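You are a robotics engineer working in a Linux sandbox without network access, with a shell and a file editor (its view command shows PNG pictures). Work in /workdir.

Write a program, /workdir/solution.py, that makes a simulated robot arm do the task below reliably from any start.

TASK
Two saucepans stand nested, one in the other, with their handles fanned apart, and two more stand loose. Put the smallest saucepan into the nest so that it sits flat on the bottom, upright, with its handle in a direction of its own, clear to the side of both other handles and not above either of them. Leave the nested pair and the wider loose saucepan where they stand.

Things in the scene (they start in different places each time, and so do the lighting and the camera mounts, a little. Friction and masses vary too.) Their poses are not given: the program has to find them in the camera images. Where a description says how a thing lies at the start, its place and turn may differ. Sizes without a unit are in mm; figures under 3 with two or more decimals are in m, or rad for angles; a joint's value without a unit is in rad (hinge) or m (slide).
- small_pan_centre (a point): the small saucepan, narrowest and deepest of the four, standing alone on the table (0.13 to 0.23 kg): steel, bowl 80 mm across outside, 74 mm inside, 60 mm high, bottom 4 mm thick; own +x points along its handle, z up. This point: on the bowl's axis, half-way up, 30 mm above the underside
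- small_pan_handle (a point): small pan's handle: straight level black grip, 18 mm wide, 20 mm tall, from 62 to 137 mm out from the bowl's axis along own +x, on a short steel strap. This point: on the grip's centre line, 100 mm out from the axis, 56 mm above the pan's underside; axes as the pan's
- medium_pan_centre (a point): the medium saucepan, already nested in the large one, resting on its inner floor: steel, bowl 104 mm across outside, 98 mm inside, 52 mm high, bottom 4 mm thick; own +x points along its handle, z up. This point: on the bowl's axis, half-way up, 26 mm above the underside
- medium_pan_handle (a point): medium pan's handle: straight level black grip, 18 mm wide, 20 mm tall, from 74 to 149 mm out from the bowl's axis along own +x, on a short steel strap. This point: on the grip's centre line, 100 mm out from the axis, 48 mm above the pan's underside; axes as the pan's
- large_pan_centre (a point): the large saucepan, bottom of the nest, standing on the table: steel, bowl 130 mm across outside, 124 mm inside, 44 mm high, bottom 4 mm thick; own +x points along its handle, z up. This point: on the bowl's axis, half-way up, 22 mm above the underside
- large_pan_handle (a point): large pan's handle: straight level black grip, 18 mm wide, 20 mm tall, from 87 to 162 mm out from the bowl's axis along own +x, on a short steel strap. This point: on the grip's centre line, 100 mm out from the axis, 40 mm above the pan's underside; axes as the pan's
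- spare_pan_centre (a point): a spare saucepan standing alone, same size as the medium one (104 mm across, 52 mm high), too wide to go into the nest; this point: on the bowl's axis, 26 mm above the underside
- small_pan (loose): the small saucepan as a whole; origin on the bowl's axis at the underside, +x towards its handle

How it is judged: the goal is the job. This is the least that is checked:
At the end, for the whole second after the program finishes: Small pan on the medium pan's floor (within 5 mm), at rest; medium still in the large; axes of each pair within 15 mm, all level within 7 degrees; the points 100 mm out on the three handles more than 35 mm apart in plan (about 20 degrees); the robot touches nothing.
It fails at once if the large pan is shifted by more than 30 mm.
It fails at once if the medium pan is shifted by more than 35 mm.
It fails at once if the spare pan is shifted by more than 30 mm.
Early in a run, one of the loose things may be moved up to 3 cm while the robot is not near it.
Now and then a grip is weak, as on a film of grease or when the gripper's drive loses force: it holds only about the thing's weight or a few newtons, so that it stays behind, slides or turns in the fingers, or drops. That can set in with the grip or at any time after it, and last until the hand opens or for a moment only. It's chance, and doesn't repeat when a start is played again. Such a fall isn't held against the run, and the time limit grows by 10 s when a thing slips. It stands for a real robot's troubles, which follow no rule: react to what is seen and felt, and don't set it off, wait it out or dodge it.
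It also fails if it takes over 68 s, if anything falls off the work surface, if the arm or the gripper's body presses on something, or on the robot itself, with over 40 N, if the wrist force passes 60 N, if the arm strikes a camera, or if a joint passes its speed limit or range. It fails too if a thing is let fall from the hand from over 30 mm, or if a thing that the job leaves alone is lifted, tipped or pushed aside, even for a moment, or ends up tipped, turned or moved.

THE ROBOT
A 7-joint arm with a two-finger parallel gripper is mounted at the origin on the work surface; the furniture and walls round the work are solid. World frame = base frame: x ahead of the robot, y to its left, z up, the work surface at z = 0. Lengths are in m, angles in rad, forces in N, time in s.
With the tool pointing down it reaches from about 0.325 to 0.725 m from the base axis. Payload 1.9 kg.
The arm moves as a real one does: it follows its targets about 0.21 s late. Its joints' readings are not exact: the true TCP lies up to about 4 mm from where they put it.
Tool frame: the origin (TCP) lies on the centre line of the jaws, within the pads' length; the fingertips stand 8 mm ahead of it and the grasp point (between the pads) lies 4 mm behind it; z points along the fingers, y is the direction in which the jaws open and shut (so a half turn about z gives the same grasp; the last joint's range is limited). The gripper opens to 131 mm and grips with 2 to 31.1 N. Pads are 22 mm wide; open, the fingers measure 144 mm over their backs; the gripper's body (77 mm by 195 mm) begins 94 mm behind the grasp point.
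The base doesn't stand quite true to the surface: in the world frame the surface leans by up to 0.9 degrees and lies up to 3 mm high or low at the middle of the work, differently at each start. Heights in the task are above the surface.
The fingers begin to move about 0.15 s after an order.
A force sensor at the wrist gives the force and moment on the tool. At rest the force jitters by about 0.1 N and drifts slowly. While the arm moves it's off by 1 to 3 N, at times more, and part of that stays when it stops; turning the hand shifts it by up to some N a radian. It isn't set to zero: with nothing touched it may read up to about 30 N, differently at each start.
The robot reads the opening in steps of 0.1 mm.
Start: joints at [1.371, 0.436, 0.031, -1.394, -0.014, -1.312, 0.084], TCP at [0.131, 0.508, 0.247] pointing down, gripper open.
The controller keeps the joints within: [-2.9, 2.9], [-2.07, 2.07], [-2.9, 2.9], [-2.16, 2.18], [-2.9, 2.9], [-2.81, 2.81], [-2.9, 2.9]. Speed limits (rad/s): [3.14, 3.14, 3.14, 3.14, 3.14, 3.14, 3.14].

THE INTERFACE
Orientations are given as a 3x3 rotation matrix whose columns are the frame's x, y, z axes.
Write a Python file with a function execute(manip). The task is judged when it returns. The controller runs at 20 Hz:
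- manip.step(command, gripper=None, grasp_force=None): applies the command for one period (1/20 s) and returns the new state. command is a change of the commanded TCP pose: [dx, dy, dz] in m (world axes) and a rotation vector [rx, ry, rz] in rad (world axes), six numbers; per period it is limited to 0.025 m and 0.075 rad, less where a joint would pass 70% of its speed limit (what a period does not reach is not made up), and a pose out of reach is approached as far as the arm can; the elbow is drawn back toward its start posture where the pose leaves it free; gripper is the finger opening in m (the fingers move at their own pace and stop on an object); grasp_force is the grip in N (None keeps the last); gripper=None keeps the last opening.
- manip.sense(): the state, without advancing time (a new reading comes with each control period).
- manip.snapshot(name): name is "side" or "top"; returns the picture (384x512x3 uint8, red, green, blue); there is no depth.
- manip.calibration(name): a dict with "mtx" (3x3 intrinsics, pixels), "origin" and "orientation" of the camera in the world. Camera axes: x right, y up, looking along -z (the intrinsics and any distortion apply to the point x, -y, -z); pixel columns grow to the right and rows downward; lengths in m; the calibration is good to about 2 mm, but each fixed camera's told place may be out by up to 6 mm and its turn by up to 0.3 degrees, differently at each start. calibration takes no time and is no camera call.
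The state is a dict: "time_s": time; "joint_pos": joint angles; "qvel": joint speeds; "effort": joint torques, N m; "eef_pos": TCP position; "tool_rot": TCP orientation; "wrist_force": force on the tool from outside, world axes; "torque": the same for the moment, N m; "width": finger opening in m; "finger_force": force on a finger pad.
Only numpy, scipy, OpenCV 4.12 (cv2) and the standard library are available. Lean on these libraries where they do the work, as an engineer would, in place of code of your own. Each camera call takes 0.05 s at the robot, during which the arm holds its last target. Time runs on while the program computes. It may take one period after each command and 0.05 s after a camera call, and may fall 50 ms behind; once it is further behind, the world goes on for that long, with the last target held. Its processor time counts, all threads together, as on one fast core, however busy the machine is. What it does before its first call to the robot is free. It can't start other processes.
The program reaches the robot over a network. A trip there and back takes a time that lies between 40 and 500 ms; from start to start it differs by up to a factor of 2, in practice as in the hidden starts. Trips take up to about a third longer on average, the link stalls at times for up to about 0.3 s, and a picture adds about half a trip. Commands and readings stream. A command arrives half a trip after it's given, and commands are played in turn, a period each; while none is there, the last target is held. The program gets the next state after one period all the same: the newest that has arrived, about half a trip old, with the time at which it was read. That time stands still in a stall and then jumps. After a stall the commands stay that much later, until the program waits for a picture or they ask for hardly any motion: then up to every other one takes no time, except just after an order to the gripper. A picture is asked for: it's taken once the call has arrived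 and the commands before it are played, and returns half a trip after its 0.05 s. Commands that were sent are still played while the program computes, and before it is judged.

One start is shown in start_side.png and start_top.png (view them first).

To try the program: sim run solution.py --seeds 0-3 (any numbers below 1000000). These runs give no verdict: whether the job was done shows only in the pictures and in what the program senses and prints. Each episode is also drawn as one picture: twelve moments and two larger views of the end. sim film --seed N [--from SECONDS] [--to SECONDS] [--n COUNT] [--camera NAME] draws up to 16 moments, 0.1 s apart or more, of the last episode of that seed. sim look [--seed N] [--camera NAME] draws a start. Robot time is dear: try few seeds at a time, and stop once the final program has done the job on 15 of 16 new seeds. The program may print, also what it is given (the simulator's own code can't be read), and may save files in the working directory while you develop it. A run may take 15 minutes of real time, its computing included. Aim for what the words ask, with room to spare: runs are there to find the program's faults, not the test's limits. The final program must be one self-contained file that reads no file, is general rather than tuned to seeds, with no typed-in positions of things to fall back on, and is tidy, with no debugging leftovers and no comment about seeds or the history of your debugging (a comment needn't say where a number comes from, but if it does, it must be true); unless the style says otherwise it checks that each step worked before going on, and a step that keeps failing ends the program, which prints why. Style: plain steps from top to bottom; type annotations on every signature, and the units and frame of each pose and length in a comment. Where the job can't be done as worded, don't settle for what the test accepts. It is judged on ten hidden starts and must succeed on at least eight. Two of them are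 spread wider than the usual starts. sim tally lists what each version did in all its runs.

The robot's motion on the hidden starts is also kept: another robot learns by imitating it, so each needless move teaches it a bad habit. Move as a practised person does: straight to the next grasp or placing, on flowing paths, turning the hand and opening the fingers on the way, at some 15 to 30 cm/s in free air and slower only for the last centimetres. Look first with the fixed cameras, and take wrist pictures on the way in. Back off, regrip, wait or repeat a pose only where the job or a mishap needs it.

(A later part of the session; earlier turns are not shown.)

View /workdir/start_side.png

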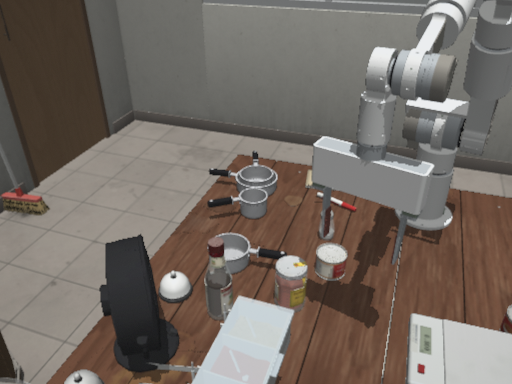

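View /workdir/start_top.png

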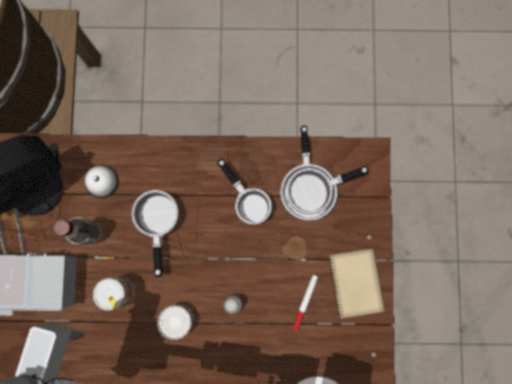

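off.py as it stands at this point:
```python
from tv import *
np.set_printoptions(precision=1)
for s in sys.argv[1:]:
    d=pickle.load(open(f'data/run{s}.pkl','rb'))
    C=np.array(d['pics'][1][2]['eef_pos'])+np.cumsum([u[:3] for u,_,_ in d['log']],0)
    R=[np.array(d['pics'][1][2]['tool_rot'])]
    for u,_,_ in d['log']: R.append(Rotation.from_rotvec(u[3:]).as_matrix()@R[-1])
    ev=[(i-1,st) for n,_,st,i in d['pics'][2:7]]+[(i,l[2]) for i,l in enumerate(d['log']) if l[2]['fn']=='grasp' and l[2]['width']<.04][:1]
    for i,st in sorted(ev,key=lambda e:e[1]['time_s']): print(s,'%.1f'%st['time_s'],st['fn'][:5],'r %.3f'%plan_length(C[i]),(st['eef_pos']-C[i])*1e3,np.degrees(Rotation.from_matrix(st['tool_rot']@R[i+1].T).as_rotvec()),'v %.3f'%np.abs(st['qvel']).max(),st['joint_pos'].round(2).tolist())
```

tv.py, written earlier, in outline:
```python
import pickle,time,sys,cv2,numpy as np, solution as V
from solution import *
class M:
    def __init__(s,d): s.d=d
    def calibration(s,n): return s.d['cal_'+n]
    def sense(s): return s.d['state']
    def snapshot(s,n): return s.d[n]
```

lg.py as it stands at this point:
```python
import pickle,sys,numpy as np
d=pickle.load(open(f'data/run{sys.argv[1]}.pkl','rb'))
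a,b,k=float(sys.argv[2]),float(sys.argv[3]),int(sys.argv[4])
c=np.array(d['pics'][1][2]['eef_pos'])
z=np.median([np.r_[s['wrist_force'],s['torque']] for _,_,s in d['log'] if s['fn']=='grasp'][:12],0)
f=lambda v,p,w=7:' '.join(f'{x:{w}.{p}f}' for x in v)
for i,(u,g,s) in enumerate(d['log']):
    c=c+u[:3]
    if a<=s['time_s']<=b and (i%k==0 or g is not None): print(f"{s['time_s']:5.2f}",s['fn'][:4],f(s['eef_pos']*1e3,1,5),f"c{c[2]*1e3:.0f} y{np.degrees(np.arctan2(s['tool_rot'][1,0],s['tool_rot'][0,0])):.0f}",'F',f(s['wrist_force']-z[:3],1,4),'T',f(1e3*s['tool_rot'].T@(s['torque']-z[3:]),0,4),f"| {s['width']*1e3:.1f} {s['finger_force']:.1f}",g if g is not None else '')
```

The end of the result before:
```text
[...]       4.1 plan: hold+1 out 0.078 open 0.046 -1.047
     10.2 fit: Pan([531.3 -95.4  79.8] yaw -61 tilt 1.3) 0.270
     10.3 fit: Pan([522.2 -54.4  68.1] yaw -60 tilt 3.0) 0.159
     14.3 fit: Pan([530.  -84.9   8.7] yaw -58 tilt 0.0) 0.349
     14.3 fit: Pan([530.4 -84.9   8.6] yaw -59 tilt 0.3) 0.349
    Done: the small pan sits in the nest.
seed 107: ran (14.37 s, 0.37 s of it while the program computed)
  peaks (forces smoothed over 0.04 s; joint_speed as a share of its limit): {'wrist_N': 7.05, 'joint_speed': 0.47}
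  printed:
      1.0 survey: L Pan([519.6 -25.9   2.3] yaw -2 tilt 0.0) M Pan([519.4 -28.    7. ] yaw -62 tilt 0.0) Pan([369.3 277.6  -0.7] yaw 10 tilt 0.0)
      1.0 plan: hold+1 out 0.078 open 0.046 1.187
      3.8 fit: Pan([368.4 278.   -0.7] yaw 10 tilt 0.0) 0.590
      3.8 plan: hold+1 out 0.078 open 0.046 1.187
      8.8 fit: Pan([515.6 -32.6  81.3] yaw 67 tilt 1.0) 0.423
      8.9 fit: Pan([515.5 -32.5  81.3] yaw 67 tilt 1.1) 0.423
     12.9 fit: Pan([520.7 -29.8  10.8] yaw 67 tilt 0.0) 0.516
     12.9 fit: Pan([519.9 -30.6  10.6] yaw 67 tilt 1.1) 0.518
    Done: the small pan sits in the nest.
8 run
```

```bash
cd /workdir; python3 off.py 103 106; python3 - <<'E'
from tv import *
d=pickle.load(open('data/run103.pkl','rb'))
for u,g,s in d['log'][::3]:
    if 7.5<s['time_s']<10.5: print('%.2f'%s['time_s'],'%.3f'%plan_length(s['eef_pos']),s['eef_pos'],s['joint_pos'].round(2),np.abs(s['qvel']).max().round(2))
ims=[]
for s in (104,105):
    r=pickle.load(open(f'data/run{s}.pkl','rb')); d={'cal_'+k:v for k,v in r['cal'].items()}
    d.update(top=r['pics'][0][1],side=r['pics'][1][1],state=r['pics'][0][2])
    C=Cameras(Camera(M(d),'top',.4),Camera(M(d),'side',.6)); sc,sm=survey(C)
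    ims.append(np.hstack([draw(d['top'],C.top,[*sc[:3],sm],3)[330:840,500:1350],draw(r['pics'][-1][1],C.side,[],4)[400:910,800:1400]]))
cv2.imwrite('m1.png',np.vstack(ims))
E
python3 lg.py 104 4.7 7.2 2
```

View /workdir/m1.png

```text
103 4.8 reach r 0.671 [ 1.3 -0.5  2.2] [-0.1  0.1 -0. ] v 0.047 [0.55, 0.95, -0.13, -0.94, 0.11, -1.26, 1.35]
103 4.8 grasp r 0.671 [ 1.4 -0.4  1.7] [-0.1  0.1 -0. ] v 0.028 [0.55, 0.95, -0.13, -0.94, 0.11, -1.26, 1.35]
103 10.8 lower r 0.545 [ 1.8 -0.1  1.5] [-0.  -0.2 -0.1] v 0.023 [0.0, 0.55, 0.27, -1.58, -0.16, -1.04, -0.87]
103 11.5 lower r 0.545 [ 1.1 -0.3  0.2] [-0.  -0.1 -0. ] v 0.004 [0.0, 0.55, 0.27, -1.58, -0.16, -1.04, -0.87]
103 15.3 check r 0.537 [ 1.3 -0.3 -2. ] [-0.  -0.2 -0. ] v 0.056 [0.1, 0.59, 0.09, -1.58, -0.06, -0.97, -0.98]
103 15.9 check r 0.537 [ 1.1 -0.3  0.1] [-0.  -0.1 -0. ] v 0.004 [0.1, 0.59, 0.09, -1.58, -0.06, -0.98, -0.98]
106 4.1 reach r 0.629 [ 1.2 -0.2  2.7] [ 0.1 -0.1 -0. ] v 0.040 [0.47, 0.79, 0.08, -1.22, -0.06, -1.14, -1.3]
106 5.4 grasp r 0.646 [ 1.3 -0.   1.4] [ 0.1 -0.2 -0. ] v 0.020 [0.43, 0.88, 0.1, -1.19, -0.08, -1.08, -1.32]
106 9.8 lower r 0.588 [1.9 0.8 1.3] [-0.   0.1  0.2] v 0.066 [-0.04, 0.77, -0.28, -1.25, 0.21, -1.15, 0.71]
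106 10.2 lower r 0.588 [ 1.3 -0.1  0.3] [-0.1  0.1 -0. ] v 0.006 [-0.05, 0.77, -0.27, -1.26, 0.21, -1.15, 0.71]
106 13.9 check r 0.585 [ 1.7 -0.5 -3.9] [-0.1 -0.  -0. ] v 0.097 [-0.15, 0.72, -0.05, -1.36, 0.04, -1.05, 0.84]
106 14.3 check r 0.585 [ 1.  -0.2 -0.3] [-0.1  0.1 -0. ] v 0.006 [-0.15, 0.72, -0.05, -1.36, 0.04, -1.06, 0.85]
7.62 0.653 [0.593 0.275 0.057] [ 0.49  0.91 -0.   -1.12  0.   -1.11  1.4 ] 0.08
7.83 0.654 [0.593 0.275 0.068] [ 0.49  0.9   0.01 -1.11 -0.01 -1.13  1.4 ] 0.1
7.98 0.654 [0.593 0.275 0.075] [ 0.49  0.89  0.01 -1.11 -0.01 -1.15  1.41] 0.1
8.11 0.654 [0.593 0.275 0.081] [ 0.48  0.88  0.02 -1.1  -0.02 -1.16  1.41] 0.11
8.22 0.653 [0.593 0.275 0.089] [ 0.48  0.87  0.03 -1.1  -0.02 -1.18  1.41] 0.2
8.43 0.654 [0.594 0.275 0.119] [ 0.47  0.84  0.04 -1.07 -0.03 -1.24  1.41] 0.33
8.57 0.655 [0.596 0.271 0.139] [ 0.46  0.82  0.05 -1.05 -0.04 -1.28  1.37] 0.43
8.68 0.654 [0.598 0.264 0.147] [ 0.44  0.81  0.07 -1.04 -0.05 -1.29  1.3 ] 0.72
8.80 0.654 [0.602 0.253 0.15 ] [ 0.41  0.8   0.09 -1.05 -0.07 -1.3   1.19] 1.08
9.01 0.650 [0.609 0.227 0.152] [ 0.35  0.78  0.14 -1.07 -0.1  -1.29  0.93] 1.35
9.18 0.645 [0.611 0.206 0.152] [ 0.29  0.76  0.18 -1.11 -0.13 -1.28  0.69] 1.39
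9.32 0.639 [0.61  0.189 0.152] [ 0.25  0.74  0.21 -1.15 -0.15 -1.27  0.49] 1.39
9.48 0.629 [0.606 0.171 0.152] [ 0.21  0.71  0.24 -1.2  -0.16 -1.25  0.27] 1.21
9.60 0.621 [0.6   0.156 0.152] [ 0.17  0.68  0.25 -1.25 -0.17 -1.23  0.11] 1.41
9.79 0.603 [0.588 0.132 0.153] [ 0.12  0.64  0.28 -1.33 -0.18 -1.19 -0.17] 1.44
9.91 0.590 [0.579 0.116 0.153] [ 0.08  0.61  0.29 -1.38 -0.18 -1.17 -0.33] 1.46
 4.74 gras 449.7 302.7  51.6 c48 y82 F -0.1  0.1  0.0 T  -13    7   -6 | 42.5 0.0 
 4.83 gras 449.8 302.8  51.2 c48 y82 F -0.4 -0.5  0.4 T -165   16   11 | 27.8 0.8 
 4.92 gras 450.0 302.8  51.1 c48 y82 F -0.5  0.2  1.1 T   46   14    5 | 18.1 30.1 
 5.04 carr 450.0 302.9  51.1 c52 y82 F -0.2  0.0  1.8 T   22  -43    2 | 18.1 30.1 
 5.12 carr 450.0 303.0  51.0 c56 y82 F -0.2  0.2  2.5 T   31  -15   10 | 18.1 30.1 
 5.23 carr 450.0 303.0  50.9 c61 y82 F -0.2  0.2  3.3 T   31  -17   -4 | 18.1 30.1 
 5.34 carr 449.7 302.7  50.5 c66 y82 F -1.4 -0.3  1.6 T  156   67   22 | 17.9 19.8 
 5.44 carr 448.6 301.9  51.2 c71 y82 F  0.5 -0.2 -1.0 T  -48    5  -29 | 17.9 17.2 
 5.53 carr 448.0 301.3  54.6 c76 y82 F -0.3 -0.4 -1.9 T    6  -49   -5 | 17.9 17.2 
 5.63 carr 448.7 302.3  59.8 c81 y82 F  0.5  0.5 -2.4 T  -25  237   -4 | 17.8 31.0 
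 5.75 carr 448.8 302.8  65.9 c78 y82 F -0.1 -0.1 -2.3 T   19  140    9 | 17.8 31.0 
 5.83 carr 449.3 302.6  70.3 c69 y82 F  0.4  0.2 -1.9 T   -2  123  -23 | 17.8 31.0 
 5.94 carr 449.4 302.7  75.8 c60 y82 F -0.1  0.0 -2.4 T   12  150    4 | 17.8 31.0 
 6.03 carr 449.8 302.9  79.9 c51 y82 F  0.4 -0.0 -1.7 T    6  143   -7 | 17.8 31.0 
 6.12 carr 450.1 302.9  80.6 c48 y82 F  0.3 -0.2 -1.9 T  -19  122    1 | 17.8 31.0 
 6.19 carr 450.4 303.3  78.4 c48 y82 F  0.0  0.0 -1.6 T  -14  135   -8 | 17.8 31.0 0.046
 6.24 carr 450.6 303.5  75.4 c48 y82 F -0.2  0.2 -1.8 T  -30  164   -8 | 17.8 31.0 
 6.34 carr 449.6 302.9  66.6 c48 y82 F  0.3 -0.1 -2.2 T   32  126   14 | 17.8 31.0 
 6.42 carr 449.4 302.7  59.5 c48 y82 F -0.1 -0.5 -2.1 T    3  144   -6 | 17.8 31.0 
 6.49 carr 449.8 303.0  56.7 c48 y82 F -0.7  1.1  4.3 T  256 -241   80 | 17.8 31.0 
 6.62 carr 449.9 302.8  52.4 c48 y82 F  0.0 -0.1  0.2 T  -21   34  -11 | 25.1 0.0 
 6.73 carr 449.9 302.2  51.0 c52 y82 F -0.1  0.2  0.3 T  -23   12    1 | 43.1 0.0 
 6.84 carr 449.8 302.6  50.8 c63 y82 F -0.1 -0.0  0.2 T   -2    4  -10 | 45.7 0.0 
 6.95 carr 449.8 302.6  50.6 c79 y82 F -0.2  0.1  0.0 T    6    2  -12 | 45.9 0.0 
 7.03 carr 449.7 302.7  50.6 c89 y82 F -0.3 -0.0  0.2 T   -0    7   10 | 46.0 0.0 
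 7.14 carr 448.2 301.7  52.2 c93 y82 F -0.3 -0.0 -0.9 T   17  -30  -14 | 46.0 0.0 
 7.16 reac 448.1 301.7  53.1 c93 y82 F -0.2 -0.2 -1.1 T   22    0   -4 | 46.0 0.0 0.046
```

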